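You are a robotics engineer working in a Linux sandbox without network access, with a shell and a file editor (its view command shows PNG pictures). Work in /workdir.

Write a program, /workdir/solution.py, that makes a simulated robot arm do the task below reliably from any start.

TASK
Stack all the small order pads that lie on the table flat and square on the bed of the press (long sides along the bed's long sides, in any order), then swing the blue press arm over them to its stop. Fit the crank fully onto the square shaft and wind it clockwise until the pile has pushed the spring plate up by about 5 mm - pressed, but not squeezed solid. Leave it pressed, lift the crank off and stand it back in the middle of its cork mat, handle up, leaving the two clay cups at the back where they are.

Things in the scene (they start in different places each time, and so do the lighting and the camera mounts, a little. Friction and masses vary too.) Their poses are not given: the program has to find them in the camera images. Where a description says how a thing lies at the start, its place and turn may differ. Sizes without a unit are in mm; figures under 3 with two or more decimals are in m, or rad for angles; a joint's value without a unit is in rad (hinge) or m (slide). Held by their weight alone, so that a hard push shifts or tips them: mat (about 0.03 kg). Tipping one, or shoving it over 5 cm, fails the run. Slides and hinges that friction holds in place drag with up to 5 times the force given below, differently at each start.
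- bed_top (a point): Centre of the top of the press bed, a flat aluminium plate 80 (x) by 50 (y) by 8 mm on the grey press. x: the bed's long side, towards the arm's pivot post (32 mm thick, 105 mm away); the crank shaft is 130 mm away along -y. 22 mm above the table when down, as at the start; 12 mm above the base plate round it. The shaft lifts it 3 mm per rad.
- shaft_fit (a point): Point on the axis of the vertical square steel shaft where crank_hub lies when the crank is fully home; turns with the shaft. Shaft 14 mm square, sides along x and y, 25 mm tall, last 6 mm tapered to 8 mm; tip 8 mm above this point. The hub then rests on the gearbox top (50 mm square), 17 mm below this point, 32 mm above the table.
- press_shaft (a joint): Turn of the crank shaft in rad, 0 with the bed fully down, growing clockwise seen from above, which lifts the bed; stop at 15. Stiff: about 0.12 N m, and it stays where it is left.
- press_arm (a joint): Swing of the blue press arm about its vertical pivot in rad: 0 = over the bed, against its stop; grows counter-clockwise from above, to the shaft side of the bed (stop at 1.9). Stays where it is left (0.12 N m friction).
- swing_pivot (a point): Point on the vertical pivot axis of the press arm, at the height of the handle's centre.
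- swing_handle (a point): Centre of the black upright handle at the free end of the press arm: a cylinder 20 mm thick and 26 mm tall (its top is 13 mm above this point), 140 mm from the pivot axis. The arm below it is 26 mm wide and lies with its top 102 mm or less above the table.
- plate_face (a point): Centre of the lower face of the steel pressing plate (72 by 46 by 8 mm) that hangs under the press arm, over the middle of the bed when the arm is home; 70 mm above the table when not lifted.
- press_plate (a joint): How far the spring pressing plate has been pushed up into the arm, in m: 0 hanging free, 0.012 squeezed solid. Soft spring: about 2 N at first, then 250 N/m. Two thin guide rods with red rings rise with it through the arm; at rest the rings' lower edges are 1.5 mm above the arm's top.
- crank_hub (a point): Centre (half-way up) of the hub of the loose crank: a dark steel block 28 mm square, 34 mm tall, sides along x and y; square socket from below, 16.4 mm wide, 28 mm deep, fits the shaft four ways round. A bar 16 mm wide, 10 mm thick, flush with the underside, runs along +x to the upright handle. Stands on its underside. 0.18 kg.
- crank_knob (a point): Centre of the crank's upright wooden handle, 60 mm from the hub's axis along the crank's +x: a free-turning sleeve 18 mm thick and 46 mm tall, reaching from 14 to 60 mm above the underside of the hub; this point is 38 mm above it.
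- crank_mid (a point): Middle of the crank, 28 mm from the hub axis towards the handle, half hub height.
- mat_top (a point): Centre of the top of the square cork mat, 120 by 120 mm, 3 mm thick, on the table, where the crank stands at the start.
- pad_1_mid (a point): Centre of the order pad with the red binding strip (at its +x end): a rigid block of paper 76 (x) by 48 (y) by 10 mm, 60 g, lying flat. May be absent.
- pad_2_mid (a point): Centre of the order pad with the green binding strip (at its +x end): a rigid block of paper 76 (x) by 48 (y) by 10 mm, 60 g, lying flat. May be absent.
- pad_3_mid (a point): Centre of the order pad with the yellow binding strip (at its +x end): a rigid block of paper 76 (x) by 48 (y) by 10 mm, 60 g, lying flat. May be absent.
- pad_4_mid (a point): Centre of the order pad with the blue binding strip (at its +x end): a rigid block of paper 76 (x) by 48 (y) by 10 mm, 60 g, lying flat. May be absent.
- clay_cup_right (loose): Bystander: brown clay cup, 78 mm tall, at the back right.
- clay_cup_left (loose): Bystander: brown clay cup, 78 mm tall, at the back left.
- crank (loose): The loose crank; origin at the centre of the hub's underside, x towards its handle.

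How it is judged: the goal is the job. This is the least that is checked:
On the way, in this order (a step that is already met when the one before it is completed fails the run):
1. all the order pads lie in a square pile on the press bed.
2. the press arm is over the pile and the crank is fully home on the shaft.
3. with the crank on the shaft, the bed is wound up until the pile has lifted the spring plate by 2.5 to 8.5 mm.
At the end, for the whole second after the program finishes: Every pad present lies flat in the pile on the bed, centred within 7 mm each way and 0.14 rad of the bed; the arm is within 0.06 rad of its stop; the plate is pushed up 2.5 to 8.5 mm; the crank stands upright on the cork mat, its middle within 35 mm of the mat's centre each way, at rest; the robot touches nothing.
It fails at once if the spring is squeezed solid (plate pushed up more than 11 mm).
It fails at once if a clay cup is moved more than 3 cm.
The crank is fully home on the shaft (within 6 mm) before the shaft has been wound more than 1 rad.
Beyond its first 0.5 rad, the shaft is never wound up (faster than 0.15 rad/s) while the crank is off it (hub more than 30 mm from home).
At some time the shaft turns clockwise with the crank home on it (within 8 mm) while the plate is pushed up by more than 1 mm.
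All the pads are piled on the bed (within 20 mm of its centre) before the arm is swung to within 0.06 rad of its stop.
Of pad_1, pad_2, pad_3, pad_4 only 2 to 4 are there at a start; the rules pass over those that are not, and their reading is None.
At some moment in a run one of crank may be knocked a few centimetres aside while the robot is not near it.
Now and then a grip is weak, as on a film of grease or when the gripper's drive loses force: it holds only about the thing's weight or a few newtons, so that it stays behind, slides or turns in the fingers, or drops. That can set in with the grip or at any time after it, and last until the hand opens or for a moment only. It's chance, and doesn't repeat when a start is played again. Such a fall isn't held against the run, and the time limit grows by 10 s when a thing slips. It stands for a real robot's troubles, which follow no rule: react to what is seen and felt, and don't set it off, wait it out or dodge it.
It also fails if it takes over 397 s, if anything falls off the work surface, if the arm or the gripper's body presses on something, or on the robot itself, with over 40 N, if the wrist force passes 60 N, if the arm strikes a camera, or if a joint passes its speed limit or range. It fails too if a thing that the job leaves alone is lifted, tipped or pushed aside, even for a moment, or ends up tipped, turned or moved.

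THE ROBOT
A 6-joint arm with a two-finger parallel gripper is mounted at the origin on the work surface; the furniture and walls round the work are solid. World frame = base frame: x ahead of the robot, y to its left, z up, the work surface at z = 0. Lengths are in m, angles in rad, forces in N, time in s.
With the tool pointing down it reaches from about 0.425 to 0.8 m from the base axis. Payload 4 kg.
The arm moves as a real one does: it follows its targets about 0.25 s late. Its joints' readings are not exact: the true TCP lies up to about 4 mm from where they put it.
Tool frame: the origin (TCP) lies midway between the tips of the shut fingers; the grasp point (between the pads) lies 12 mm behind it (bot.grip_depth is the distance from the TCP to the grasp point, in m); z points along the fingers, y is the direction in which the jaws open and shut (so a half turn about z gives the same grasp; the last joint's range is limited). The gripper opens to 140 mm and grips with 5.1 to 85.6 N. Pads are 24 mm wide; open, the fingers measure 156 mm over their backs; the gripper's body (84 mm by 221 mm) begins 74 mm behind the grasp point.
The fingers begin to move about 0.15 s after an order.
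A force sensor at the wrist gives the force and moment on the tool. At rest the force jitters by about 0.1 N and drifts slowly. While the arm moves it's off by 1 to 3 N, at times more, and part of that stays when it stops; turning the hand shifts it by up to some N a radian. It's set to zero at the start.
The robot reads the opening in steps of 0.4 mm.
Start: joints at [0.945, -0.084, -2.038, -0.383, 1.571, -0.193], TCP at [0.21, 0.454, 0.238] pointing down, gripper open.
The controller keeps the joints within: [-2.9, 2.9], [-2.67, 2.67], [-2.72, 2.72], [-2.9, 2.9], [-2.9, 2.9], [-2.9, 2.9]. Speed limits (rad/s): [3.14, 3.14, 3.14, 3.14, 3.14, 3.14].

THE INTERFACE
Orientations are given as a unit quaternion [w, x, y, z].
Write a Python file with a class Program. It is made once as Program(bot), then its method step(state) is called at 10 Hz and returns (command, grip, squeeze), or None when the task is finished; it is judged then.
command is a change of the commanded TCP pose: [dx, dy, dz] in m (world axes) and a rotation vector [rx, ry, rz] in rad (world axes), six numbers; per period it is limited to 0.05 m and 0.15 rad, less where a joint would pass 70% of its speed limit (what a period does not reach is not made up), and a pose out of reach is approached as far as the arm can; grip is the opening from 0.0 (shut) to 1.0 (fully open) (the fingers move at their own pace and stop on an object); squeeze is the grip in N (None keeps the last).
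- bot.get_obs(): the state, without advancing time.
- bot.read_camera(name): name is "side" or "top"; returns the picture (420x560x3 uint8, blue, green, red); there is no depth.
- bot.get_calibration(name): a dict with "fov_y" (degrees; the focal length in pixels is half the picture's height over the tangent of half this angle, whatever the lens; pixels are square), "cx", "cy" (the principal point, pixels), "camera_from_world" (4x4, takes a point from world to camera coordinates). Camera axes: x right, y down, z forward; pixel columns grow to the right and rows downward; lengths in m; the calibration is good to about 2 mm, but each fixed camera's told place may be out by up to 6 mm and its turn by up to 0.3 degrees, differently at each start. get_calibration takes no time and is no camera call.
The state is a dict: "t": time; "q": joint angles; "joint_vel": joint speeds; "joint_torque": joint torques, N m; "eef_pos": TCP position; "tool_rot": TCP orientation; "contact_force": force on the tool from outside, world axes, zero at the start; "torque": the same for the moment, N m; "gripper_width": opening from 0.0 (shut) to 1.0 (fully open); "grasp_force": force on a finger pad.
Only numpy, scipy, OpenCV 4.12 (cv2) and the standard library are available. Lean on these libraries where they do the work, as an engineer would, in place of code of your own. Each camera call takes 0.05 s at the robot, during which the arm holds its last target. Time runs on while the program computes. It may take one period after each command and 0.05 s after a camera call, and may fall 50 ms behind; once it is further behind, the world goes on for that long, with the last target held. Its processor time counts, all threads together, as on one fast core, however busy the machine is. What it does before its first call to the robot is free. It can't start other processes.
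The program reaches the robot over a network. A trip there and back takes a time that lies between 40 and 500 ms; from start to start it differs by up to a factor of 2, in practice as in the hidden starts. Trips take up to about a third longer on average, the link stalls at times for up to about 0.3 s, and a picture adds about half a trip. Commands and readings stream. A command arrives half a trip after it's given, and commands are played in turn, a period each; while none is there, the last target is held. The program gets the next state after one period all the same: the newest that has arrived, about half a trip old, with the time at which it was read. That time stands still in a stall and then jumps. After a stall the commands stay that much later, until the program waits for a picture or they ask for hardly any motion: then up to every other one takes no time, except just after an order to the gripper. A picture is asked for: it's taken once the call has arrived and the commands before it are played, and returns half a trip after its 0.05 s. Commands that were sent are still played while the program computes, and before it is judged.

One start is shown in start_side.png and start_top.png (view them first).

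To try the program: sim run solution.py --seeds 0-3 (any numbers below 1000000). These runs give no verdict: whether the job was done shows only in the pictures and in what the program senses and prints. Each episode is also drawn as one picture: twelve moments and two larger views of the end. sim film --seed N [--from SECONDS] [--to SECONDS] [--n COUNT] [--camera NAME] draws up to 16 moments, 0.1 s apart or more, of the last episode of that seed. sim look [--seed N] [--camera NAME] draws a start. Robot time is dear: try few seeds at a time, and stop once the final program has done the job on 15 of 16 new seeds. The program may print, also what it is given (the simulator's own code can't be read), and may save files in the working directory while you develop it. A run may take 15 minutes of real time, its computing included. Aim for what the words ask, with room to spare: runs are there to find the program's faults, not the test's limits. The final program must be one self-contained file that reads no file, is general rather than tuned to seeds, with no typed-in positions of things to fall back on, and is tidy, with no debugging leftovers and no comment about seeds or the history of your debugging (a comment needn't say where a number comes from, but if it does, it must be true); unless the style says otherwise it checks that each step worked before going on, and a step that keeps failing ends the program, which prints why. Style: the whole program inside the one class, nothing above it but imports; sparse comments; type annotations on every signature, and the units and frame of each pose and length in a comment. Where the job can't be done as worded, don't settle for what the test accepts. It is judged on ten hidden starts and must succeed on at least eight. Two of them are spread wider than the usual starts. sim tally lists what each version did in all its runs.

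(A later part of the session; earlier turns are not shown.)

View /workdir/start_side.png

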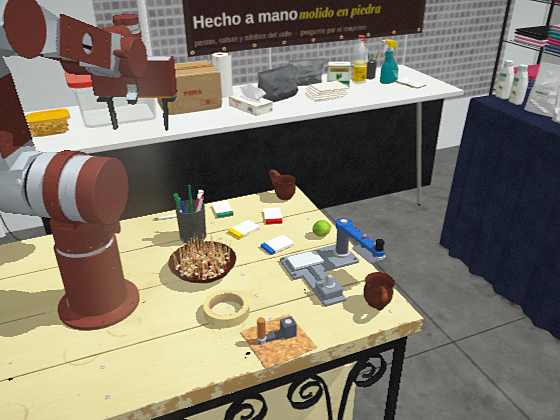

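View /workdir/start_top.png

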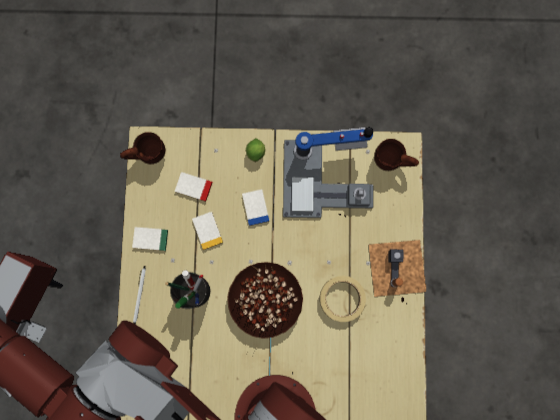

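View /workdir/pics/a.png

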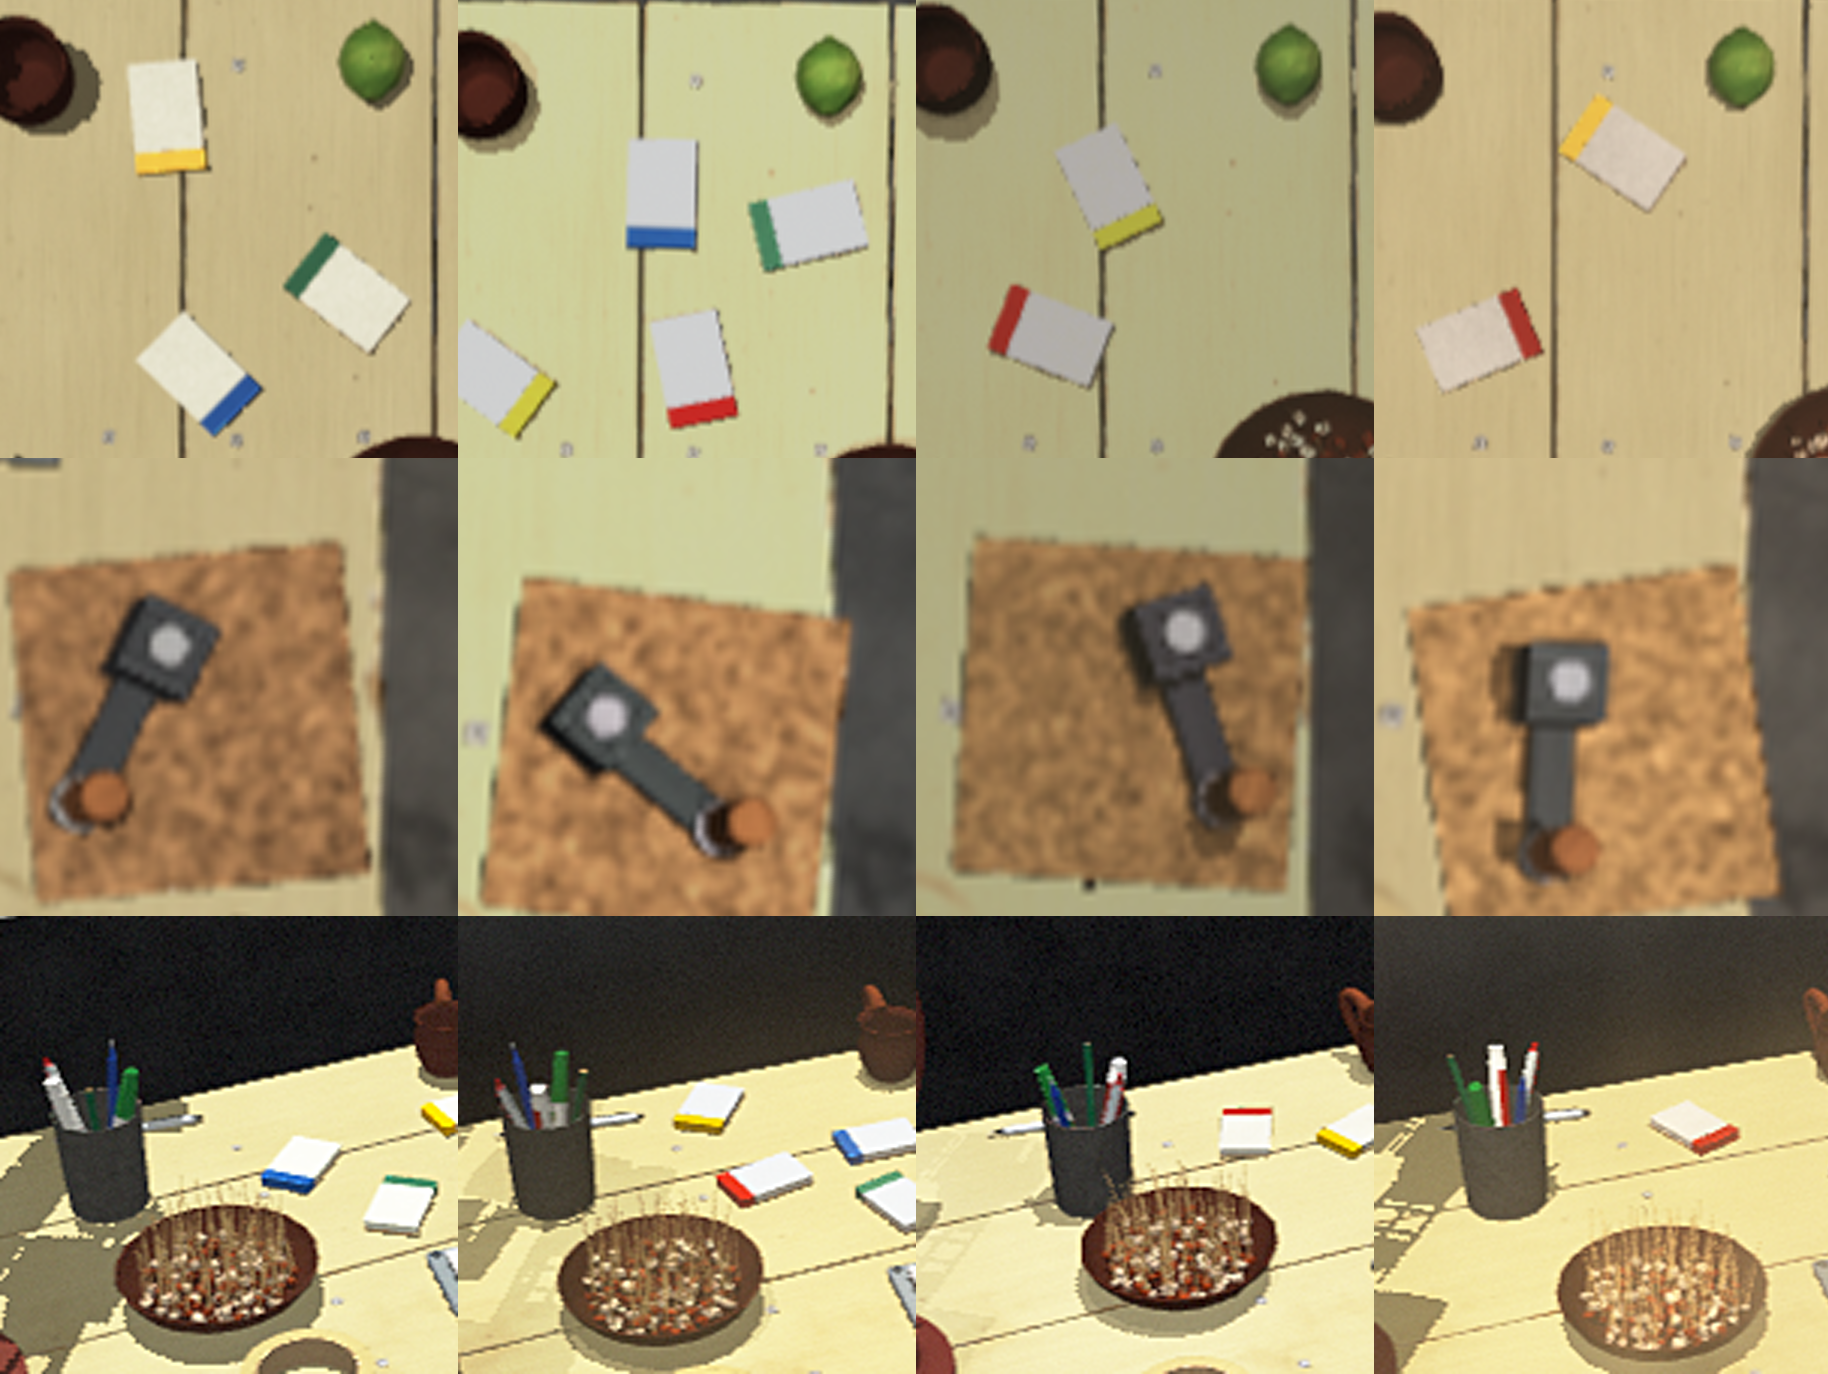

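```bash
cd /workdir; cat > exp1.py <<'E'
import numpy as np, pickle, cv2
from scipy.spatial.transform import Rotation as R
class Program:
    def __init__(s,bot):
        s.bot=bot;s.g=s.run();s.log=[];s.grip=1.;s.sq=20;s.tag='';s.ims={}
    def step(s,st):
        s.st=st
        if not s.log:
            s.p=np.array(st['eef_pos']);s.r=R.from_quat(st['tool_rot'],scalar_first=True)
        s.log.append(dict(st,p=s.p.copy(),r=s.r.as_quat(scalar_first=True),tag=s.tag,grip=s.grip))
        try: c=next(s.g)
        except StopIteration:
            pickle.dump((s.log,s.ims),open('/workdir/data/exp1.pkl','wb'));return None
        return c,s.grip,s.sq
    def to(s,p,r):
        c=np.r_[p-s.p,(r*s.r.inv()).as_rotvec()];s.p=np.array(p);s.r=r;return c
    def move(s,p,yaw,v=.2):
        r=R.from_euler('z',yaw)*R.from_euler('x',np.pi);p0=s.p;r0=s.r;rv=(r*r0.inv()).as_rotvec();p=np.array(p)
        n=int(max(np.linalg.norm(p-p0)/v,np.linalg.norm(rv)/.8,.3)*15)
        for i in range(1,n+1):
            u=i/n;u=u*u*(3-2*u);yield s.to(p0+u*(p-p0),R.from_rotvec(rv*u)*r0)
    def wait(s,n):
        for _ in range(n): yield np.zeros(6)
    def pic(s,k): s.ims[k]=[s.bot.read_camera(n) for n in('top','side')]
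    def run(s):
        b=np.array([.476,-.055]);y=-.1185;ex=np.array([np.cos(y),np.sin(y)]);ey=np.array([-ex[1],ex[0]])
        yield from s.wait(5)
        s.tag='go';yield from s.move([*b,.2],y);s.grip=0;yield from s.wait(20);s.pic('hover')
        s.tag='down';yield from s.move([*b,.032],y);yield from s.wait(15)
        s.tag='touch';f0=s.st['contact_force'].copy()
        while s.st['contact_force'][2]-f0[2]<5 and s.p[2]>.008: yield s.to(s.p-[0,0,.0003],s.r)
        yield from s.wait(15);s.pic('touch')
        s.tag='up';yield from s.move([*b,.08],y)
        sh=b-.13*ey
        for yaw in (y,y+np.pi/2):
            s.grip=.4;s.sq=5.1
            s.tag='toshaft';yield from s.move([*sh,.08],yaw);yield from s.wait(10)
            yield from s.move([*sh,.04],yaw);yield from s.wait(12)
            u=np.array([-np.sin(yaw),np.cos(yaw)])
            for off in(0,.005):
                s.tag='shift';yield from s.move([*(sh+off*u),.04],yaw);yield from s.wait(10)
                s.tag='close';s.grip=0;yield from s.wait(25)
                s.grip=.4;s.tag='open';yield from s.wait(10)
            yield from s.move([*sh,.08],yaw)
        s.tag='rot';yield from s.move([*sh,.12],0);yield from s.wait(10)
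        for a in(-1.5,-3,-1.5,0,1.5,2.2,0):
            s.tag=f'rot{a}';yield from s.move([*sh,.12],a);yield from s.wait(10)
        for p in([.33,-.25,.12],[.29,-.22,.12],[.27,-.2,.12]):
            s.tag=f'reach{p}';yield from s.move(p,0);yield from s.wait(10)
        s.pic('reach')
E
time sim run exp1.py --seeds 0; python3 - <<'E'
import pickle,numpy as np,cv2
from scipy.spatial.transform import Rotation as R
np.set_printoptions(precision=2,suppress=True,linewidth=200)
log,ims=pickle.load(open('data/exp1.pkl','rb'))
for i,l in enumerate(log):
    last=i+1==len(log) or log[i+1]['tag']!=l['tag']
    if last or (l['tag']=='touch') or (l['tag']in('close','go','down') and i%3==0):
        e=(R.from_quat(l['tool_rot'],scalar_first=True)*R.from_quat(l['r'],scalar_first=True).inv()).as_rotvec()
        print(i,f"{l['t']:.2f}",l['tag'],l['p']*1e3,(l['eef_pos']-l['p'])*1e3,e*1e3,'F',l['contact_force'],l['torque'],f"w{l['gripper_width']*140:.1f} g{l['grasp_force']:.1f}",l['q'] if last else '')
cv2.imwrite('pics/a.png',np.vstack([np.hstack([v[j] for v in ims.values()]) for j in(0,1)]))
E
```

View /workdir/pics/a.png

```text
seed 0: ran (88.16 s)
  peaks (forces smoothed over 0.04 s; joint_speed as a share of its limit): {'wrist_N': 57.72, 'joint_speed': 0.27}
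seed 0 drawn, picture: /workdir/pics/film_13_0.png
1 run
5 0.27  [207.17 449.62 230.47] [-0.06 -0.12 -0.21] [-0.43  0.29 -0.04] F [-0.08 -0.23 -0.51] [-0.01 -0.01  0.01] w140.2 g0.0 [ 0.94 -0.08 -2.05 -0.38  1.57 -0.19]
6 0.41 go [207.62 448.77 230.42] [-0.48  0.76 -0.09] [-0.3   0.22  2.06] F [-0.26 -0.28 -0.18] [-0.02  0.    0.  ] w140.2 g0.0 
9 0.70 go [214.02 436.76 229.69] [-6.85 12.81  0.7 ] [-0.31  0.56 31.95] F [-0.17 -0.2  -0.17] [-0.01 -0.    0.  ] w140.2 g0.0 
12 1.02 go [227.08 412.24 228.21] [-18.49  37.33   4.48] [ 3.69 -1.88 90.25] F [ 0.27  0.16 -0.56] [-0.01  0.01  0.01] w140.2 g0.0 
15 1.32 go [245.63 377.42 226.11] [-28.93  62.9   10.84] [ 11.7   -8.52 147.37] F [-0.68  0.38 -0.42] [-0.01  0.03 -0.  ] w140.2 g0.0 
18 1.62 go [268.49 334.51 223.52] [-38.49  82.7   13.08] [ 12.37 -11.12 195.27] F [0.23 0.8  0.4 ] [-0.02  0.02 -0.  ] w140.2 g0.0 
21 1.92 go [294.49 285.71 220.57] [-46.78  98.54  14.15] [ 10.55 -11.74 234.84] F [1.   0.04 0.08] [-0.02  0.01 -0.  ] w140.2 g0.0 
24 2.21 go [322.44 233.24 217.4 ] [-52.85 110.36  15.09] [  8.85 -13.04 263.29] F [-0.7  -0.21 -0.12] [-0.02  0.01 -0.01] w140.2 g0.0 
27 2.49 go [351.18 179.3  214.15] [-57.4  119.26  15.79] [  6.81 -14.39 285.29] F [-0.04 -0.15 -0.71] [-0.03 -0.   -0.  ] w140.2 g0.0 
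30 2.81 go [379.52 126.09 210.93] [-56.53 117.93  15.77] [  4.34 -15.89 281.63] F [ 1.46 -0.56 -0.61] [-0.05 -0.   -0.01] w140.2 g0.0 
33 3.12 go [406.3   75.83 207.9 ] [-54.32 113.05  15.14] [  1.36 -15.34 269.41] F [ 1.99 -0.56 -0.69] [-0.05 -0.04 -0.02] w140.2 g0.0 
36 3.42 go [430.34  30.71 205.18] [-51.37 106.29  14.61] [ -1.35 -15.76 252.69] F [ 0.34 -1.28  0.18] [-0.06 -0.02  0.  ] w140.2 g0.0 
39 3.72 go [450.46  -7.05 202.9 ] [-45.47  94.8   13.9 ] [ -3.72 -15.64 224.12] F [ 1.42 -1.75 -0.2 ] [-0.08 -0.04 -0.03] w140.2 g0.0 
42 4.03 go [465.48 -35.25 201.19] [-35.78  76.06  12.71] [ -5.18 -15.46 178.33] F [ 1.55 -0.9  -0.03] [-0.07 -0.04 -0.02] w140.2 g0.0 
45 4.32 go [474.23 -51.68 200.2 ] [-24.09  55.    11.25] [ -5.36 -15.72 125.94] F [ 2.21 -1.93 -0.23] [-0.11 -0.04 -0.02] w140.2 g0.0 
48 4.59 go [476. -55. 200.] [-11.1   30.86   9.57] [ -5.4  -16.2   66.13] F [ 2.52 -2.22 -0.79] [-0.1  -0.05 -0.03] w140.2 g0.0 
51 4.91 go [476. -55. 200.] [-0.59 10.94  8.34] [ -5.54 -17.    16.88] F [ 2.6  -2.44 -0.15] [-0.11 -0.03 -0.04] w140.2 g0.0 
54 5.22 go [476. -55. 200.] [2.6  4.93 8.07] [ -5.61 -17.5    1.96] F [ 2.18 -2.51 -0.06] [-0.09 -0.03 -0.02] w117.9 g0.0 
57 5.53 go [476. -55. 200.] [2.96 4.24 8.06] [ -5.63 -17.6    0.27] F [ 2.06 -2.32 -0.11] [-0.09 -0.03 -0.04] w49.8 g0.0 
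60 5.83 go [476. -55. 200.] [2.99 4.12 8.03] [ -5.62 -17.56   0.01] F [ 2.05 -2.24 -0.17] [-0.11 -0.04 -0.02] w0.7 g0.0 
63 6.12 go [476. -55. 200.] [2.99 4.1  8.03] [ -5.61 -17.55  -0.05] F [ 2.03 -2.21 -0.19] [-0.09 -0.03 -0.04] w0.4 g0.0 
66 6.42 go [476. -55. 200.] [2.99 4.09 8.02] [ -5.61 -17.54  -0.05] F [ 2.   -2.21 -0.24] [-0.1  -0.03 -0.03] w0.4 g0.0 
67 6.51 go [476. -55. 200.] [2.99 4.09 8.02] [ -5.62 -17.55  -0.05] F [ 1.99 -2.24 -0.14] [-0.1  -0.05 -0.01] w0.4 g0.0 [-0.31 -0.11 -2.18 -0.52  1.57 -0.19]
69 7.96 down [476.   -55.   187.56] [ 2.99  4.09 20.47] [ -5.62 -17.54  -0.05] F [ 2.02 -2.23 -0.12] [-0.1  -0.04 -0.02] w0.4 g0.0 
72 8.25 down [476.   -55.   136.81] [ 3.12  4.07 71.25] [ -5.73 -17.91  -0.02] F [ 2.   -2.34 -0.13] [-0.09 -0.02 -0.02] w0.4 g0.0 
75 8.55 down [476.   -55.    75.56] [  3.86   3.86 117.85] [ -6.24 -19.52   0.03] F [ 2.28 -2.58  0.21] [-0.09 -0.03 -0.04] w0.4 g0.0 
78 8.86 down [476.   -55.    35.31] [  4.83   3.57 113.16] [ -6.2  -19.46   0.05] F [ 1.47 -2.24 -0.84] [-0.09 -0.05 -0.03] w0.4 g0.0 
81 9.15 down [476. -55.  32.] [ 5.01  3.45 59.62] [ -5.62 -17.59  -0.07] F [ 2.73 -2.31  0.08] [-0.09 -0.05 -0.04] w0.4 g0.0 
84 9.45 down [476. -55.  32.] [ 3.84  3.69 17.6 ] [ -4.96 -15.49  -0.32] F [ 2.16 -2.19 -0.29] [-0.12 -0.04 -0.03] w0.4 g0.0 
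87 9.76 down [476. -55.  32.] [3.72 3.79 9.38] [ -5.96 -18.67  -0.21] F [ 2.19 -2.48  0.02] [-0.11 -0.04 -0.04] w0.4 g0.0 
90 10.04 down [476. -55.  32.] [3.27 3.92 8.43] [ -5.84 -18.25  -0.22] F [ 2.04 -2.39  0.06] [-0.11 -0.05 -0.04] w0.4 g0.0 
93 10.36 down [476. -55.  32.] [3.05 3.99 8.1 ] [ -5.67 -17.7   -0.22] F [ 2.18 -2.54  0.11] [-0.1  -0.04 -0.03] w0.4 g0.0 
94 10.45 down [476. -55.  32.] [3.02 4.   8.07] [ -5.65 -17.64  -0.21] F [ 2.15 -2.39  0.04] [-0.09 -0.04 -0.04] w0.4 g0.0 [-0.31  0.42 -2.36 -1.23  1.57 -0.19]
95 10.53 touch [476.  -55.   31.7] [3.01 4.   8.35] [ -5.64 -17.61  -0.22] F [ 2.22 -2.41  0.08] [-0.11 -0.04 -0.03] w0.4 g0.0 
96 10.66 touch [476.  -55.   31.4] [3.   4.01 8.64] [ -5.63 -17.58  -0.22] F [ 2.25 -2.49  0.12] [-0.1  -0.03 -0.03] w0.4 g0.0 
97 10.74 touch [476.  -55.   31.1] [2.99 4.01 8.93] [ -5.62 -17.56  -0.22] F [ 2.18 -2.48  0.11] [-0.1  -0.05 -0.03] w0.4 g0.0 
98 10.85 touch [476.  -55.   30.8] [2.99 4.01 9.23] [ -5.62 -17.55  -0.21] F [ 2.16 -2.41  0.06] [-0.1  -0.05 -0.04] w0.4 g0.0 
99 10.96 touch [476.  -55.   30.5] [2.99 4.01 9.52] [ -5.62 -17.55  -0.22] F [ 2.2  -2.44  0.07] [-0.11 -0.06 -0.03] w0.4 g0.0 
100 11.06 touch [476.  -55.   30.2] [3.   4.01 9.76] [ -5.64 -17.61  -0.22] F [ 2.24 -2.49  0.13] [-0.1  -0.05 -0.03] w0.4 g0.0 
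101 11.12 touch [476.  -55.   29.9] [3.   4.01 9.93] [ -5.63 -17.59  -0.21] F [ 2.09 -2.51  0.09] [-0.1  -0.04 -0.03] w0.4 g0.0 
102 11.26 touch [476.  -55.   29.6] [2.97 4.02 9.88] [ -5.61 -17.51  -0.22] F [ 2.02 -2.57  0.07] [-0.1  -0.04 -0.03] w0.4 g0.0 
103 11.36 touch [476.  -55.   29.3] [2.96 4.02 9.89] [ -5.6  -17.47  -0.22] F [ 1.99 -2.46  0.01] [-0.09 -0.03 -0.03] w0.4 g0.0 
104 11.46 touch [476. -55.  29.] [2.95 4.07 9.89] [ -5.58 -17.46  -0.12] F [ 2.23 -2.47 -0.06] [-0.11 -0.05 -0.04] w0.4 g0.0 
105 11.54 touch [476.  -55.   28.7] [2.95 4.09 9.94] [ -5.59 -17.44  -0.08] F [ 2.09 -2.48 -0.15] [-0.1  -0.03 -0.02] w0.4 g0.0 
106 11.65 touch [476.  -55.   28.4] [2.94 4.11 9.92] [ -5.58 -17.43  -0.04] F [ 2.1  -2.28  0.17] [-0.1  -0.03 -0.02] w0.4 g0.0 
107 11.76 touch [476.  -55.   28.1] [2.93 4.12 9.89] [ -5.57 -17.42  -0.04] F [ 2.13 -2.4   0.08] [-0.1  -0.03 -0.03] w0.4 g0.0 
108 11.86 touch [476.  -55.   27.8] [2.91 4.1  9.88] [ -5.65 -17.37  -0.04] F [ 2.09 -2.36  0.09] [-0.1  -0.04 -0.03] w0.4 g0.0 
109 11.93 touch [476.  -55.   27.5] [2.9  4.11 9.95] [ -5.64 -17.36  -0.03] F [ 2.4  -2.43 -0.03] [-0.11 -0.04 -0.04] w0.4 g0.0 
110 12.05 touch [476.  -55.   27.2] [2.89 4.11 9.89] [ -5.63 -17.33  -0.03] F [ 2.13 -2.3  -0.19] [-0.1  -0.05 -0.01] w0.4 g0.0 
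111 12.16 touch [476.  -55.   26.9] [2.87 4.12 9.85] [ -5.62 -17.3   -0.04] F [ 2.24 -2.23 -0.15] [-0.1  -0.05 -0.02] w0.4 g0.0 
112 12.25 touch [476.  -55.   26.6] [2.86 4.12 9.87] [ -5.62 -17.28  -0.04] F [ 2.25 -2.16 -0.07] [-0.09 -0.03 -0.02] w0.4 g0.0 
113 12.33 touch [476.  -55.   26.3] [2.85 4.13 9.91] [ -5.61 -17.25  -0.03] F [ 2.24 -2.14  0.09] [-0.1  -0.04 -0.03] w0.4 g0.0 
114 12.46 touch [476. -55.  26.] [2.83 4.13 9.83] [ -5.6  -17.22  -0.04] F [ 2.02 -2.14 -0.02] [-0.1  -0.04 -0.02] w0.4 g0.0 
115 12.56 touch [476.  -55.   25.7] [2.81 4.14 9.82] [ -5.59 -17.19  -0.04] F [ 2.2  -2.11 -0.01] [-0.1  -0.05 -0.03] w0.4 g0.0 
116 12.66 touch [476.  -55.   25.4] [2.79 4.14 9.81] [ -5.58 -17.16  -0.04] F [ 2.3  -2.22  0.12] [-0.08 -0.05 -0.01] w0.4 g0.0 
117 12.76 touch [476.  -55.   25.1] [2.84 4.13 9.83] [ -5.6  -17.23  -0.03] F [ 2.17 -2.22  0.07] [-0.11 -0.05 -0.03] w0.4 g0.0 
118 12.86 touch [476.  -55.   24.8] [2.93 4.1  9.89] [ -5.66 -17.41  -0.04] F [ 2.21 -2.22 -0.07] [-0.1  -0.05 -0.03] w0.4 g0.0 
119 12.94 touch [476.  -55.   24.5] [2.95 4.09 9.96] [ -5.67 -17.44  -0.04] F [ 2.25 -2.28 -0.  ] [-0.1  -0.05 -0.03] w0.4 g0.0 
120 13.05 touch [476.  -55.   24.2] [2.97 4.08 9.94] [ -5.68 -17.48  -0.04] F [ 2.28 -2.35  0.05] [-0.09 -0.05 -0.04] w0.4 g0.0 
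121 13.13 touch [476.  -55.   23.9] [ 2.98  4.08 10.  ] [ -5.68 -17.49  -0.04] F [ 2.25 -2.25  0.18] [-0.09 -0.04 -0.04] w0.4 g0.0 
122 13.26 touch [476.  -55.   23.6] [2.99 4.08 9.93] [ -5.69 -17.51  -0.04] F [ 2.28 -2.25  0.01] [-0.08 -0.03 -0.02] w0.4 g0.0 
123 13.36 touch [476.  -55.   23.3] [2.99 4.08 9.93] [ -5.69 -17.52  -0.04] F [ 2.22 -2.3  -0.01] [-0.09 -0.05 -0.02] w0.4 g0.0 
124 13.46 touch [476. -55.  23.] [2.99 4.08 9.93] [ -5.69 -17.52  -0.04] F [ 2.09 -2.19  0.12] [-0.08 -0.05 -0.03] w0.4 g0.0 
125 13.56 touch [476.  -55.   22.7] [2.99 4.08 9.93] [ -5.69 -17.52  -0.03] F [ 2.02 -2.26  0.03] [-0.07 -0.03 -0.03] w0.4 g0.0 
126 13.65 touch [476.  -55.   22.4] [3.   4.08 9.96] [ -5.69 -17.53  -0.04] F [ 2.04 -2.26 -0.03] [-0.11 -0.05 -0.03] w0.4 g0.0 
127 13.75 touch [476.  -55.   22.1] [2.99 4.08 9.96] [ -5.7  -17.52  -0.04] F [ 2.07 -2.28  0.06] [-0.1  -0.03 -0.02] w0.4 g0.0 
128 13.83 touch [476.  -55.   21.8] [ 3.    4.08 10.01] [ -5.69 -17.53  -0.04] F [ 1.99 -2.39  0.01] [-0.1  -0.05 -0.03] w0.4 g0.0 
129 13.94 touch [476.  -55.   21.5] [3.   4.08 9.99] [ -5.69 -17.53  -0.04] F [ 1.96 -2.26  0.05] [-0.09 -0.03 -0.02] w0.4 g0.0 
130 14.05 touch [476.  -55.   21.2] [3.   4.07 9.96] [ -5.69 -17.53  -0.04] F [ 1.97 -2.11  0.04] [-0.09 -0.05 -0.02] w0.4 g0.0 
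131 14.16 touch [476.  -55.   20.9] [3.   4.08 9.94] [ -5.7  -17.53  -0.04] F [ 2.11 -2.11  0.06] [-0.09 -0.04 -0.02] w0.4 g0.0 
132 14.26 touch [476.  -55.   20.6] [3.   4.08 9.94] [ -5.7  -17.53  -0.04] F [ 2.04 -2.29 -0.04] [-0.1  -0.04 -0.02] w0.4 g0.0 
133 14.35 touch [476.  -55.   20.3] [3.   4.08 9.96] [ -5.69 -17.53  -0.04] F [ 2.1  -2.27  0.09] [-0.11 -0.03 -0.03] w0.4 g0.0 
134 14.45 touch [476. -55.  20.] [3.   4.08 9.96] [ -5.7  -17.53  -0.04] F [ 2.03 -2.27  0.02] [-0.1  -0.05 -0.03] w0.4 g0.0 
135 14.53 touch [476.  -55.   19.7] [ 3.    4.08 10.01] [ -5.69 -17.53  -0.04] F [ 2.22 -2.23  0.17] [-0.09 -0.05 -0.02] w0.4 g0.0 
136 14.63 touch [476.  -55.   19.4] [ 3.    4.08 10.01] [ -5.69 -17.52  -0.04] F [ 2.08 -2.46 -0.05] [-0.09 -0.03 -0.04] w0.4 g0.0 
137 14.76 touch [476.  -55.   19.1] [3.   4.08 9.94] [ -5.7  -17.53  -0.04] F [ 2.08 -2.3   0.02] [-0.1  -0.04 -0.02] w0.4 g0.0 
138 14.84 touch [476.  -55.   18.8] [3.   4.08 9.99] [ -5.7  -17.53  -0.04] F [ 2.03 -2.3  -0.11] [-0.09 -0.06 -0.04] w0.4 g0.0 
139 14.96 touch [476.  -55.   18.5] [3.   4.08 9.94] [ -5.69 -17.53  -0.04] F [ 2.04 -2.27  0.07] [-0.1  -0.03 -0.03] w0.4 g0.0 
140 15.06 touch [476.  -55.   18.2] [3.   4.08 9.94] [ -5.69 -17.53  -0.04] F [ 2.07 -2.17  0.05] [-0.11 -0.03 -0.02] w0.4 g0.0 
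141 15.15 touch [476.  -55.   17.9] [3.   4.08 9.96] [ -5.69 -17.52  -0.04] F [ 1.87 -2.23 -0.01] [-0.09 -0.05 -0.03] w0.4 g0.0 
142 15.26 touch [476.  -55.   17.6] [3.   4.08 9.94] [ -5.7  -17.53  -0.03] F [ 2.03 -2.36  0.01] [-0.1  -0.04 -0.03] w0.4 g0.0 
143 15.36 touch [476.  -55.   17.3] [3.   4.08 9.94] [ -5.69 -17.53  -0.04] F [ 2.15 -2.47 -0.03] [-0.1  -0.03 -0.03] w0.4 g0.0 
144 15.46 touch [476. -55.  17.] [3.   4.08 9.94] [ -5.69 -17.53  -0.04] F [ 2.17 -2.23  0.15] [-0.1  -0.03 -0.03] w0.4 g0.0 
145 15.54 touch [476.  -55.   16.7] [3.   4.08 9.99] [ -5.69 -17.53  -0.04] F [ 2.02 -2.46  0.02] [-0.11 -0.04 -0.03] w0.4 g0.0 
146 15.66 touch [476.  -55.   16.4] [3.   4.08 9.94] [ -5.7  -17.53  -0.04] F [ 2.34 -2.46 -0.16] [-0.1  -0.04 -0.03] w0.4 g0.0 
147 15.73 touch [476.  -55.   16.1] [ 3.    4.08 10.01] [ -5.7  -17.53  -0.04] F [ 2.35 -2.28  0.05] [-0.09 -0.04 -0.02] w0.4 g0.0 
148 15.86 touch [476.  -55.   15.8] [3.   4.08 9.94] [ -5.7  -17.53  -0.04] F [ 2.18 -2.29 -0.1 ] [-0.1  -0.04 -0.04] w0.4 g0.0 
149 15.96 touch [476.  -55.   15.5] [3.   4.08 9.94] [ -5.69 -17.53  -0.04] F [ 2.17 -2.22 -0.08] [-0.08 -0.03 -0.03] w0.4 g0.0 
150 16.05 touch [476.  -55.   15.2] [3.   4.08 9.96] [ -5.7  -17.53  -0.03] F [ 2.13 -2.34 -0.02] [-0.08 -0.03 -0.04] w0.4 g0.0 
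151 16.14 touch [476.  -55.   14.9] [3.   4.08 9.99] [ -5.7  -17.53  -0.04] F [ 2.26 -2.2  -0.02] [-0.09 -0.04 -0.03] w0.4 g0.0 
152 16.24 touch [476.  -55.   14.6] [3.   4.08 9.99] [ -5.7  -17.53  -0.04] F [ 2.16 -2.32 -0.01] [-0.1  -0.03 -0.04] w0.4 g0.0 
153 16.36 touch [476.  -55.   14.3] [3.   4.08 9.93] [ -5.7  -17.52  -0.04] F [ 2.18 -2.33  0.03] [-0.1  -0.04 -0.03] w0.4 g0.0 
154 16.40 touch [476. -55.  14.] [ 3.    4.08 10.11] [ -5.7  -17.53  -0.04] F [ 1.89 -2.38  0.07] [-0.1  -0.05 -0.03] w0.4 g0.0 
155 16.53 touch [476.  -55.   13.7] [ 3.    4.08 10.01] [ -5.7  -17.53  -0.04] F [ 2.01 -2.18  0.11] [-0.08 -0.03 -0.03] w0.4 g0.0 
156 16.67 touch [476.  -55.   13.4] [3.   4.08 9.91] [ -5.7  -17.53  -0.04] F [ 2.13 -2.15  0.08] [-0.1  -0.03 -0.03] w0.4 g0.0 
157 16.76 touch [476.  -55.   13.1] [3.   4.08 9.94] [ -5.7  -17.52  -0.04] F [ 2.03 -2.09  0.01] [-0.08 -0.05 -0.03] w0.4 g0.0 
158 16.84 touch [476.  -55.   12.8] [ 3.    4.08 10.  ] [ -5.69 -17.53  -0.03] F [ 2.28 -2.19 -0.07] [-0.11 -0.05 -0.03] w0.4 g0.0 
159 16.91 touch [476.  -55.   12.5] [ 3.    4.08 10.1 ] [ -5.7  -17.53  -0.04] F [ 2.29 -2.29 -0.01] [-0.09 -0.06 -0.04] w0.4 g0.0 
160 17.06 touch [476.  -55.   12.2] [3.   4.08 9.96] [ -5.69 -17.53  -0.04] F [ 2.23 -2.35  0.14] [-0.1  -0.05 -0.02] w0.4 g0.0 
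161 17.16 touch [476.  -55.   11.9] [3.   4.08 9.96] [ -5.69 -17.53  -0.04] F [ 2.09 -2.18  0.17] [-0.11 -0.05 -0.03] w0.4 g0.0 
162 17.26 touch [476.  -55.   11.6] [3.   4.08 9.96] [ -5.69 -17.53  -0.04] F [ 2.16 -2.31  0.07] [-0.1  -0.05 -0.02] w0.4 g0.0 
163 17.33 touch [476.  -55.   11.3] [ 3.    4.08 10.04] [ -5.69 -17.53  -0.04] F [ 2.14 -2.28 -0.08] [-0.11 -0.05 -0.04] w0.4 g0.0 
164 17.46 touch [476. -55.  11.] [3.   4.08 9.96] [ -5.69 -17.53  -0.04] F [ 2.14 -2.34 -0.12] [-0.12 -0.04 -0.03] w0.4 g0.0 
165 17.55 touch [476.  -55.   10.7] [3.   4.08 9.99] [ -5.69 -17.53  -0.04] F [ 2.16 -2.32 -0.28] [-0.11 -0.04 -0.02] w0.4 g0.0 
166 17.64 touch [476.  -55.   10.4] [ 3.    4.08 10.01] [ -5.69 -17.53  -0.04] F [ 2.2  -2.34 -0.22] [-0.09 -0.04 -0.04] w0.4 g0.0 
167 17.74 touch [476.  -55.   10.1] [ 3.    4.08 10.01] [ -5.7  -17.54  -0.04] F [ 1.84 -2.4   0.08] [-0.11 -0.03 -0.03] w0.4 g0.2 
168 17.86 touch [476.  -55.    9.8] [ 3.07  4.06 10.21] [ -6.08 -18.08   0.1 ] F [-2.83 -0.99  6.86] [ 0.19  1.14 -0.02] w0.4 g3.5 
169 17.96 touch [476.  -55.    9.8] [ 3.11  4.05 10.17] [ -6.46 -18.56   0.22] F [-7.79  0.19 13.55] [ 0.49  2.31 -0.03] w0.4 g6.8 
170 18.06 touch [476.  -55.    9.8] [ 3.14  4.04 10.13] [ -6.9  -19.02   0.37] F [-12.56   1.24  19.82] [ 0.75  3.45 -0.03] w0.4 g10.0 
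171 18.16 touch [476.  -55.    9.8] [ 3.17  4.04 10.1 ] [ -7.49 -19.45   0.62] F [-17.35   2.37  26.12] [ 1.    4.58 -0.03] w0.4 g13.1 
172 18.23 touch [476.  -55.    9.8] [ 3.19  4.04 10.07] [ -7.96 -19.78   0.8 ] F [-21.01   3.12  30.85] [ 1.21  5.43 -0.04] w0.4 g15.5 
173 18.36 touch [476.  -55.    9.8] [ 3.22  4.03 10.04] [ -8.75 -20.32   1.12] F [-26.95   4.72  38.82] [ 1.53  6.83 -0.06] w0.4 g19.4 
174 18.46 touch [476.  -55.    9.8] [ 3.24  4.02 10.03] [ -9.25 -20.64   1.32] F [-30.11   5.4   42.81] [ 1.71  7.57 -0.07] w0.4 g21.4 
175 18.55 touch [476.  -55.    9.8] [ 3.25  4.02 10.02] [ -9.47 -20.83   1.4 ] F [-31.17   5.67  44.47] [ 1.75  7.82 -0.08] w0.4 g22.2 
176 18.66 touch [476.  -55.    9.8] [ 3.25  4.02 10.02] [ -9.6  -20.92   1.45] F [-31.74   5.77  45.17] [ 1.79  7.96 -0.08] w0.4 g22.7 
177 18.75 touch [476.  -55.    9.8] [ 3.25  4.02 10.02] [ -9.65 -20.96   1.47] F [-32.06   5.83  45.57] [ 1.8   8.03 -0.08] w0.4 g22.8 
178 18.86 touch [476.  -55.    9.8] [ 3.25  4.02 10.01] [ -9.67 -20.98   1.49] F [-32.18   5.93  45.78] [ 1.81  8.05 -0.08] w0.4 g22.9 
179 18.93 touch [476.  -55.    9.8] [ 3.25  4.02 10.02] [ -9.68 -20.99   1.49] F [-32.23   5.85  45.75] [ 1.79  8.05 -0.09] w0.4 g22.9 
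180 19.06 touch [476.  -55.    9.8] [ 3.25  4.02 10.01] [ -9.69 -20.99   1.49] F [-32.32   5.85  45.92] [ 1.81  8.07 -0.08] w0.4 g22.9 
181 19.16 touch [476.  -55.    9.8] [ 3.25  4.02 10.02] [ -9.69 -20.99   1.49] F [-32.28   5.88  45.87] [ 1.82  8.06 -0.09] w0.4 g22.9 
182 19.25 touch [476.  -55.    9.8] [ 3.25  4.02 10.02] [ -9.69 -20.99   1.49] F [-32.25   5.9   45.87] [ 1.81  8.08 -0.09] w0.4 g22.9 
183 19.35 touch [476.  -55.    9.8] [ 3.26  4.02 10.02] [ -9.69 -20.99   1.49] F [-32.25   5.89  45.84] [ 1.82  8.07 -0.08] w0.4 g22.9 [-0.3   0.51 -2.35 -1.32  1.57 -0.19]
188 21.07 up [476. -55.  80.] [  3.22   4.03 -60.15] [ -9.43 -20.75   1.41] F [-26.31   4.36  38.48] [ 1.45  6.69 -0.06] w0.4 g19.3 [-0.3   0.51 -2.35 -1.32  1.57 -0.19]
223 24.57 toshaft [ 460.63 -184.09   40.  ] [3.1  3.94 8.28] [ -5.84 -17.93  -0.21] F [ 2.28 -2.22  0.11] [-0.1  -0.05 -0.02] w56.1 g0.0 [-0.57  0.42 -2.3  -1.17  1.58 -0.45]
237 25.97 shift [ 460.63 -184.09   40.  ] [2.98 4.05 8.02] [ -5.6  -17.57  -0.14] F [ 2.09 -2.25  0.18] [-0.1  -0.03 -0.03] w56.1 g0.0 [-0.57  0.42 -2.3  -1.17  1.58 -0.45]
240 26.28 close [ 460.63 -184.09   40.  ] [3.   4.1  8.02] [ -5.6  -17.57  -0.04] F [ 2.14 -2.22  0.09] [-0.09 -0.05 -0.04] w56.1 g0.0 
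243 26.58 close [ 460.63 -184.09   40.  ] [3.   4.1  8.02] [ -5.6  -17.56  -0.03] F [ 2.06 -2.22  0.08] [-0.1  -0.05 -0.04] w49.8 g0.0 
246 26.85 close [ 460.63 -184.09   40.  ] [2.07 0.13 9.06] [-17.15 -14.39  -1.6 ] F [  1.08 -10.63  -0.25] [-2.23  0.25 -0.03] w12.3 g4.1 
249 27.18 close [ 460.63 -184.09   40.  ] [ 1.93 -0.35  9.05] [-17.22 -14.41  -2.52] F [  2.28 -12.25  -0.62] [-2.41 -0.09 -0.03] w11.5 g4.4 
252 27.46 close [ 460.63 -184.09   40.  ] [ 1.93 -0.37  9.05] [-17.2  -14.42  -2.57] F [  2.35 -12.18  -0.8 ] [-2.4  -0.09 -0.02] w11.2 g4.4 
255 27.78 close [ 460.63 -184.09   40.  ] [ 1.93 -0.37  9.05] [-17.2  -14.42  -2.57] F [  2.34 -12.04  -0.76] [-2.4  -0.07 -0.03] w11.2 g4.4 
258 28.07 close [ 460.63 -184.09   40.  ] [ 1.93 -0.38  9.05] [-17.17 -14.44  -2.6 ] F [  2.33 -12.19  -0.77] [-2.36 -0.08 -0.01] w11.2 g4.4 
261 28.38 close [ 460.63 -184.09   40.  ] [ 1.93 -0.37  9.05] [-17.18 -14.43  -2.59] F [  2.37 -12.17  -0.67] [-2.37 -0.08 -0.02] w11.2 g4.4 
262 28.42 close [ 460.63 -184.09   40.  ] [ 1.93 -0.37  9.05] [-17.18 -14.43  -2.6 ] F [  2.24 -12.08  -0.64] [-2.39 -0.07 -0.02] w11.2 g4.4 [-0.57  0.42 -2.3  -1.17  1.56 -0.45]
272 29.48 open [ 460.63 -184.09   40.  ] [3.24 3.99 8.29] [ -6.44 -18.49   0.37] F [ 2.37 -2.02  0.03] [-0.08 -0.05 -0.03] w55.8 g0.0 [-0.57  0.42 -2.3  -1.17  1.58 -0.45]
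286 30.88 shift [ 461.22 -179.12   40.  ] [2.94 4.05 7.97] [ -5.6  -17.36  -0.07] F [ 2.26 -2.32  0.03] [-0.1  -0.03 -0.03] w56.1 g0.0 [-0.56  0.42 -2.31 -1.17  1.58 -0.44]
288 31.08 close [ 461.22 -179.12   40.  ] [2.97 4.06 8.  ] [ -5.65 -17.46  -0.07] F [ 2.28 -2.36 -0.04] [-0.1  -0.04 -0.03] w56.1 g0.0 
291 31.35 close [ 461.22 -179.12   40.  ] [2.98 4.07 8.02] [ -5.68 -17.5   -0.05] F [ 2.29 -2.29 -0.05] [-0.1  -0.04 -0.04] w56.1 g0.0 
294 31.68 close [ 461.22 -179.12   40.  ] [ 1.82 -1.15  9.2 ] [-18.3  -14.26  -3.72] F [  2.54 -15.87  -2.14] [-2.91 -0.2  -0.02] w19.3 g4.2 
297 31.82 close [ 461.22 -179.12   40.  ] [ 1.87 -0.86  9.16] [-17.72 -14.49  -3.5 ] F [  2.7  -13.52  -1.49] [-2.57 -0.12 -0.02] w20.1 g4.2 
300 32.24 close [ 461.22 -179.12   40.  ] [ 1.89 -0.67  9.14] [-17.51 -14.53  -3.26] F [  2.27 -12.77  -1.45] [-2.48 -0.08 -0.02] w20.4 g4.2 
303 32.56 close [ 461.22 -179.12   40.  ] [ 1.91 -0.61  9.13] [-17.45 -14.53  -3.15] F [  2.2  -12.55  -1.23] [-2.45 -0.06 -0.03] w20.8 g4.3 
306 32.88 close [ 461.22 -179.12   40.  ] [ 1.92 -0.54  9.13] [-17.41 -14.53  -3.05] F [  2.19 -12.52  -1.04] [-2.44 -0.03 -0.02] w20.8 g4.3 
309 33.17 close [ 461.22 -179.12   40.  ] [ 1.92 -0.55  9.13] [-17.41 -14.53  -3.08] F [  2.17 -12.47  -1.04] [-2.44 -0.05 -0.02] w20.8 g4.3 
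311 33.38 close [ 461.22 -179.12   40.  ] [ 1.91 -0.57  9.13] [-17.43 -14.53  -3.1 ] F [  2.14 -12.48  -1.05] [-2.44 -0.05 -0.02] w20.8 g4.3 [-0.56  0.42 -2.31 -1.17  1.56 -0.44]
325 34.78 open [ 460.63 -184.09   80.  ] [  3.96   9.09 -31.61] [ -5.63 -19.2   -0.1 ] F [ 2.39 -2.22  0.12] [-0.1  -0.05 -0.03] w56.1 g0.0 [-0.56  0.42 -2.31 -1.17  1.58 -0.44]
380 40.27 toshaft [ 460.63 -184.09   40.  ] [3.12 4.   8.27] [17.28 -6.02 -0.04] F [-0.76  0.19  0.08] [-0.03  0.05  0.01] w56.1 g0.0 [-0.57  0.41 -2.28 -1.12  1.59 -2.03]
394 41.68 shift [ 460.63 -184.09   40.  ] [3.   4.1  8.02] [17.57 -5.7  -0.04] F [-0.88  0.33  0.11] [-0.04  0.06 -0.  ] w56.1 g0.0 [-0.57  0.41 -2.28 -1.12  1.59 -2.03]
396 41.88 close [ 460.63 -184.09   40.  ] [3.   4.1  8.02] [17.58 -5.7  -0.04] F [-0.74  0.24  0.09] [-0.01  0.05  0.01] w56.1 g0.0 
399 42.17 close [ 460.63 -184.09   40.  ] [3.   4.1  8.02] [17.57 -5.7  -0.04] F [-0.77  0.2   0.08] [-0.03  0.06  0.01] w56.1 g0.0 
402 42.48 close [ 460.63 -184.09   40.  ] [1.82 4.12 7.53] [16.46 -3.02 -0.28] F [-12.31   4.81  12.87] [ 0.98  2.62 -0.02] w19.3 g8.9 
405 42.78 close [ 460.63 -184.09   40.  ] [1.98 4.1  7.6 ] [16.44 -3.27 -0.21] F [-10.51   4.37  10.99] [ 0.97  2.44 -0.04] w19.7 g8.1 
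408 43.08 close [ 460.63 -184.09   40.  ] [1.97 4.1  7.6 ] [16.46 -3.28 -0.23] F [-10.61   4.44  11.19] [ 0.97  2.45 -0.04] w19.7 g8.1 
411 43.37 close [ 460.63 -184.09   40.  ] [1.97 4.1  7.6 ] [16.45 -3.27 -0.22] F [-10.66   4.42  11.1 ] [ 0.96  2.45 -0.05] w19.7 g8.1 
414 43.67 close [ 460.63 -184.09   40.  ] [1.97 4.1  7.6 ] [16.44 -3.27 -0.22] F [-10.63   4.44  11.18] [ 0.95  2.45 -0.05] w19.7 g8.1 
417 43.88 close [ 460.63 -184.09   40.  ] [1.98 4.1  7.6 ] [16.44 -3.28 -0.22] F [-10.64   4.36  11.15] [ 0.95  2.45 -0.05] w19.7 g8.1 
419 44.17 close [ 460.63 -184.09   40.  ] [1.97 4.1  7.6 ] [16.44 -3.27 -0.22] F [-10.57   4.53  11.22] [ 0.96  2.45 -0.05] w19.7 g8.1 [-0.57  0.41 -2.29 -1.12  1.59 -2.03]
429 45.17 open [ 460.63 -184.09   40.  ] [2.55 4.38 7.64] [17.91 -4.82  0.05] F [-0.95  0.   -0.13] [-0.04  0.06  0.  ] w56.1 g0.0 [-0.57  0.41 -2.28 -1.12  1.59 -2.03]
443 46.56 shift [ 455.67 -183.5    40.  ] [3.04 4.08 8.02] [17.54 -5.68 -0.04] F [-0.71 -0.02 -0.07] [-0.03  0.06 -0.  ] w56.1 g0.0 [-0.58  0.4  -2.3  -1.12  1.59 -2.03]
444 46.65 close [ 455.67 -183.5    40.  ] [3.02 4.08 8.02] [17.54 -5.68 -0.04] F [-0.81  0.01  0.02] [-0.03  0.05 -0.01] w56.1 g0.0 
447 46.98 close [ 455.67 -183.5    40.  ] [3.   4.08 8.02] [17.54 -5.68 -0.05] F [-0.79  0.1  -0.12] [-0.03  0.05 -0.01] w56.1 g0.0 
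450 47.27 close [ 455.67 -183.5    40.  ] [2.99 4.09 8.02] [17.55 -5.68 -0.05] F [-0.8   0.08 -0.08] [-0.03  0.05  0.01] w33.8 g0.0 
453 47.58 close [ 455.67 -183.5    40.  ] [2.93 4.11 7.96] [17.61 -5.52 -0.06] F [-0.34 -0.41 -1.06] [-0.13 -0.06 -0.  ] w12.3 g4.3 
456 47.88 close [ 455.67 -183.5    40.  ] [2.94 4.11 7.96] [17.62 -5.53 -0.06] F [-0.33 -0.19 -1.19] [-0.11 -0.04  0.02] w12.3 g4.3 
459 48.17 close [ 455.67 -183.5    40.  ] [2.94 4.11 7.96] [17.62 -5.53 -0.07] F [-0.26 -0.3  -1.08] [-0.1  -0.04 -0.02] w12.3 g4.3 
462 48.48 close [ 455.67 -183.5    40.  ] [2.94 4.11 7.96] [17.63 -5.53 -0.07] F [-0.35 -0.29 -1.13] [-0.1  -0.03 -0.01] w12.3 g4.3 
465 48.78 close [ 455.67 -183.5    40.  ] [2.94 4.1  7.96] [17.62 -5.53 -0.07] F [-0.36 -0.26 -1.08] [-0.1  -0.05  0.  ] w12.3 g4.3 
468 49.07 close [ 455.67 -183.5    40.  ] [2.93 4.1  7.96] [17.63 -5.53 -0.07] F [-0.21 -0.32 -0.98] [-0.1  -0.04  0.  ] w12.3 g4.3 [-0.58  0.4  -2.3  -1.12  1.59 -2.03]
482 50.48 open [ 460.63 -184.09   80.  ] [ -1.98   4.68 -31.98] [17.53 -5.69 -0.05] F [-0.77 -0.01 -0.11] [-0.04  0.05  0.  ] w56.1 g0.0 [-0.58  0.4  -2.3  -1.12  1.59 -2.03]
519 54.17 rot [ 460.63 -184.09  120.  ] [2.95 4.12 7.94] [ -3.39 -18.     0.71] F [ 1.94 -2.11 -0.14] [-0.1  -0.04 -0.03] w56.1 g0.0 [-0.57  0.14 -2.26 -0.84  1.58 -0.57]
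557 57.97 rot-1.5 [ 460.63 -184.09  120.  ] [3.   4.07 8.05] [-18.31   2.21   0.36] F [ 0.46 -5.02 -0.15] [-0.18  0.   -0.04] w56.1 g0.0 [-0.55  0.14 -2.24 -0.82  1.55  0.94]
595 61.77 rot-3 [ 460.63 -184.09  120.  ] [2.92 4.11 7.83] [ 1.12 18.76  0.34] F [-2.94 -3.42 -0.15] [-0.15  0.12 -0.02] w56.1 g0.0 [-0.56  0.14 -2.22 -0.77  1.56  2.44]
633 65.55 rot-1.5 [ 460.63 -184.09  120.  ] [2.96 3.95 8.04] [-18.31   2.28  -0.79] F [ 0.49 -5.    0.04] [-0.18  0.   -0.04] w56.1 g0.0 [-0.56  0.14 -2.24 -0.82  1.55  0.95]
671 69.38 rot0 [ 460.63 -184.09  120.  ] [2.86 4.17 7.89] [ -3.43 -17.85  -0.58] F [ 2.08 -1.81 -0.07] [-0.08 -0.06 -0.02] w56.1 g0.0 [-0.57  0.14 -2.26 -0.84  1.58 -0.57]
709 73.13 rot1.5 [ 460.63 -184.09  120.  ] [2.97 3.86 8.2 ] [17.66 -5.19 -1.28] F [-1.07  0.18 -0.05] [-0.04  0.07  0.  ] w56.1 g0.0 [-0.57  0.14 -2.23 -0.79  1.59 -2.07]
732 75.48 rot2.2 [ 460.63 -184.09  120.  ] [2.98 4.08 8.02] [16.71  7.76 -1.08] F [-2.54 -0.76 -0.06] [-0.06  0.11 -0.02] w56.1 g0.0 [-0.57  0.14 -2.22 -0.77  1.58 -2.77]
783 80.58 rot0 [ 460.63 -184.09  120.  ] [2.94 4.12 7.84] [ -3.3  -17.76   0.78] F [ 2.19 -1.86  0.  ] [-0.08 -0.03 -0.03] w56.1 g0.0 [-0.57  0.14 -2.26 -0.84  1.58 -0.57]
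803 82.57 reach[0.33, -0.25, 0.12] [ 330. -250.  120.] [3.52 4.33 8.07] [ -3.69 -18.19   0.44] F [ 2.12 -2.11  0.24] [-0.08 -0.03 -0.03] w56.1 g0.0 [-0.88 -0.13 -2.52 -0.84  1.58 -0.88]
817 83.97 reach[0.29, -0.22, 0.12] [ 290. -220.  120.] [3.37 3.78 8.03] [ -3.44 -18.03  -0.09] F [ 2.32 -1.84  0.08] [-0.09 -0.06 -0.03] w56.1 g0.0 [-0.91 -0.36 -2.67 -0.76  1.58 -0.91]
831 85.33 reach[0.27, -0.2, 0.12] [ 270. -200.  120.] [ 6.6   1.41 11.56] [  0.37 -14.26  -0.08] F [ 2.17 -1.95 -0.12] [-0.08 -0.05 -0.04] w56.1 g0.0 [-0.92 -0.51 -2.72 -0.65  1.58 -0.92]

real	3m6.592s
user	0m0.077s
sys	0m0.037s
```

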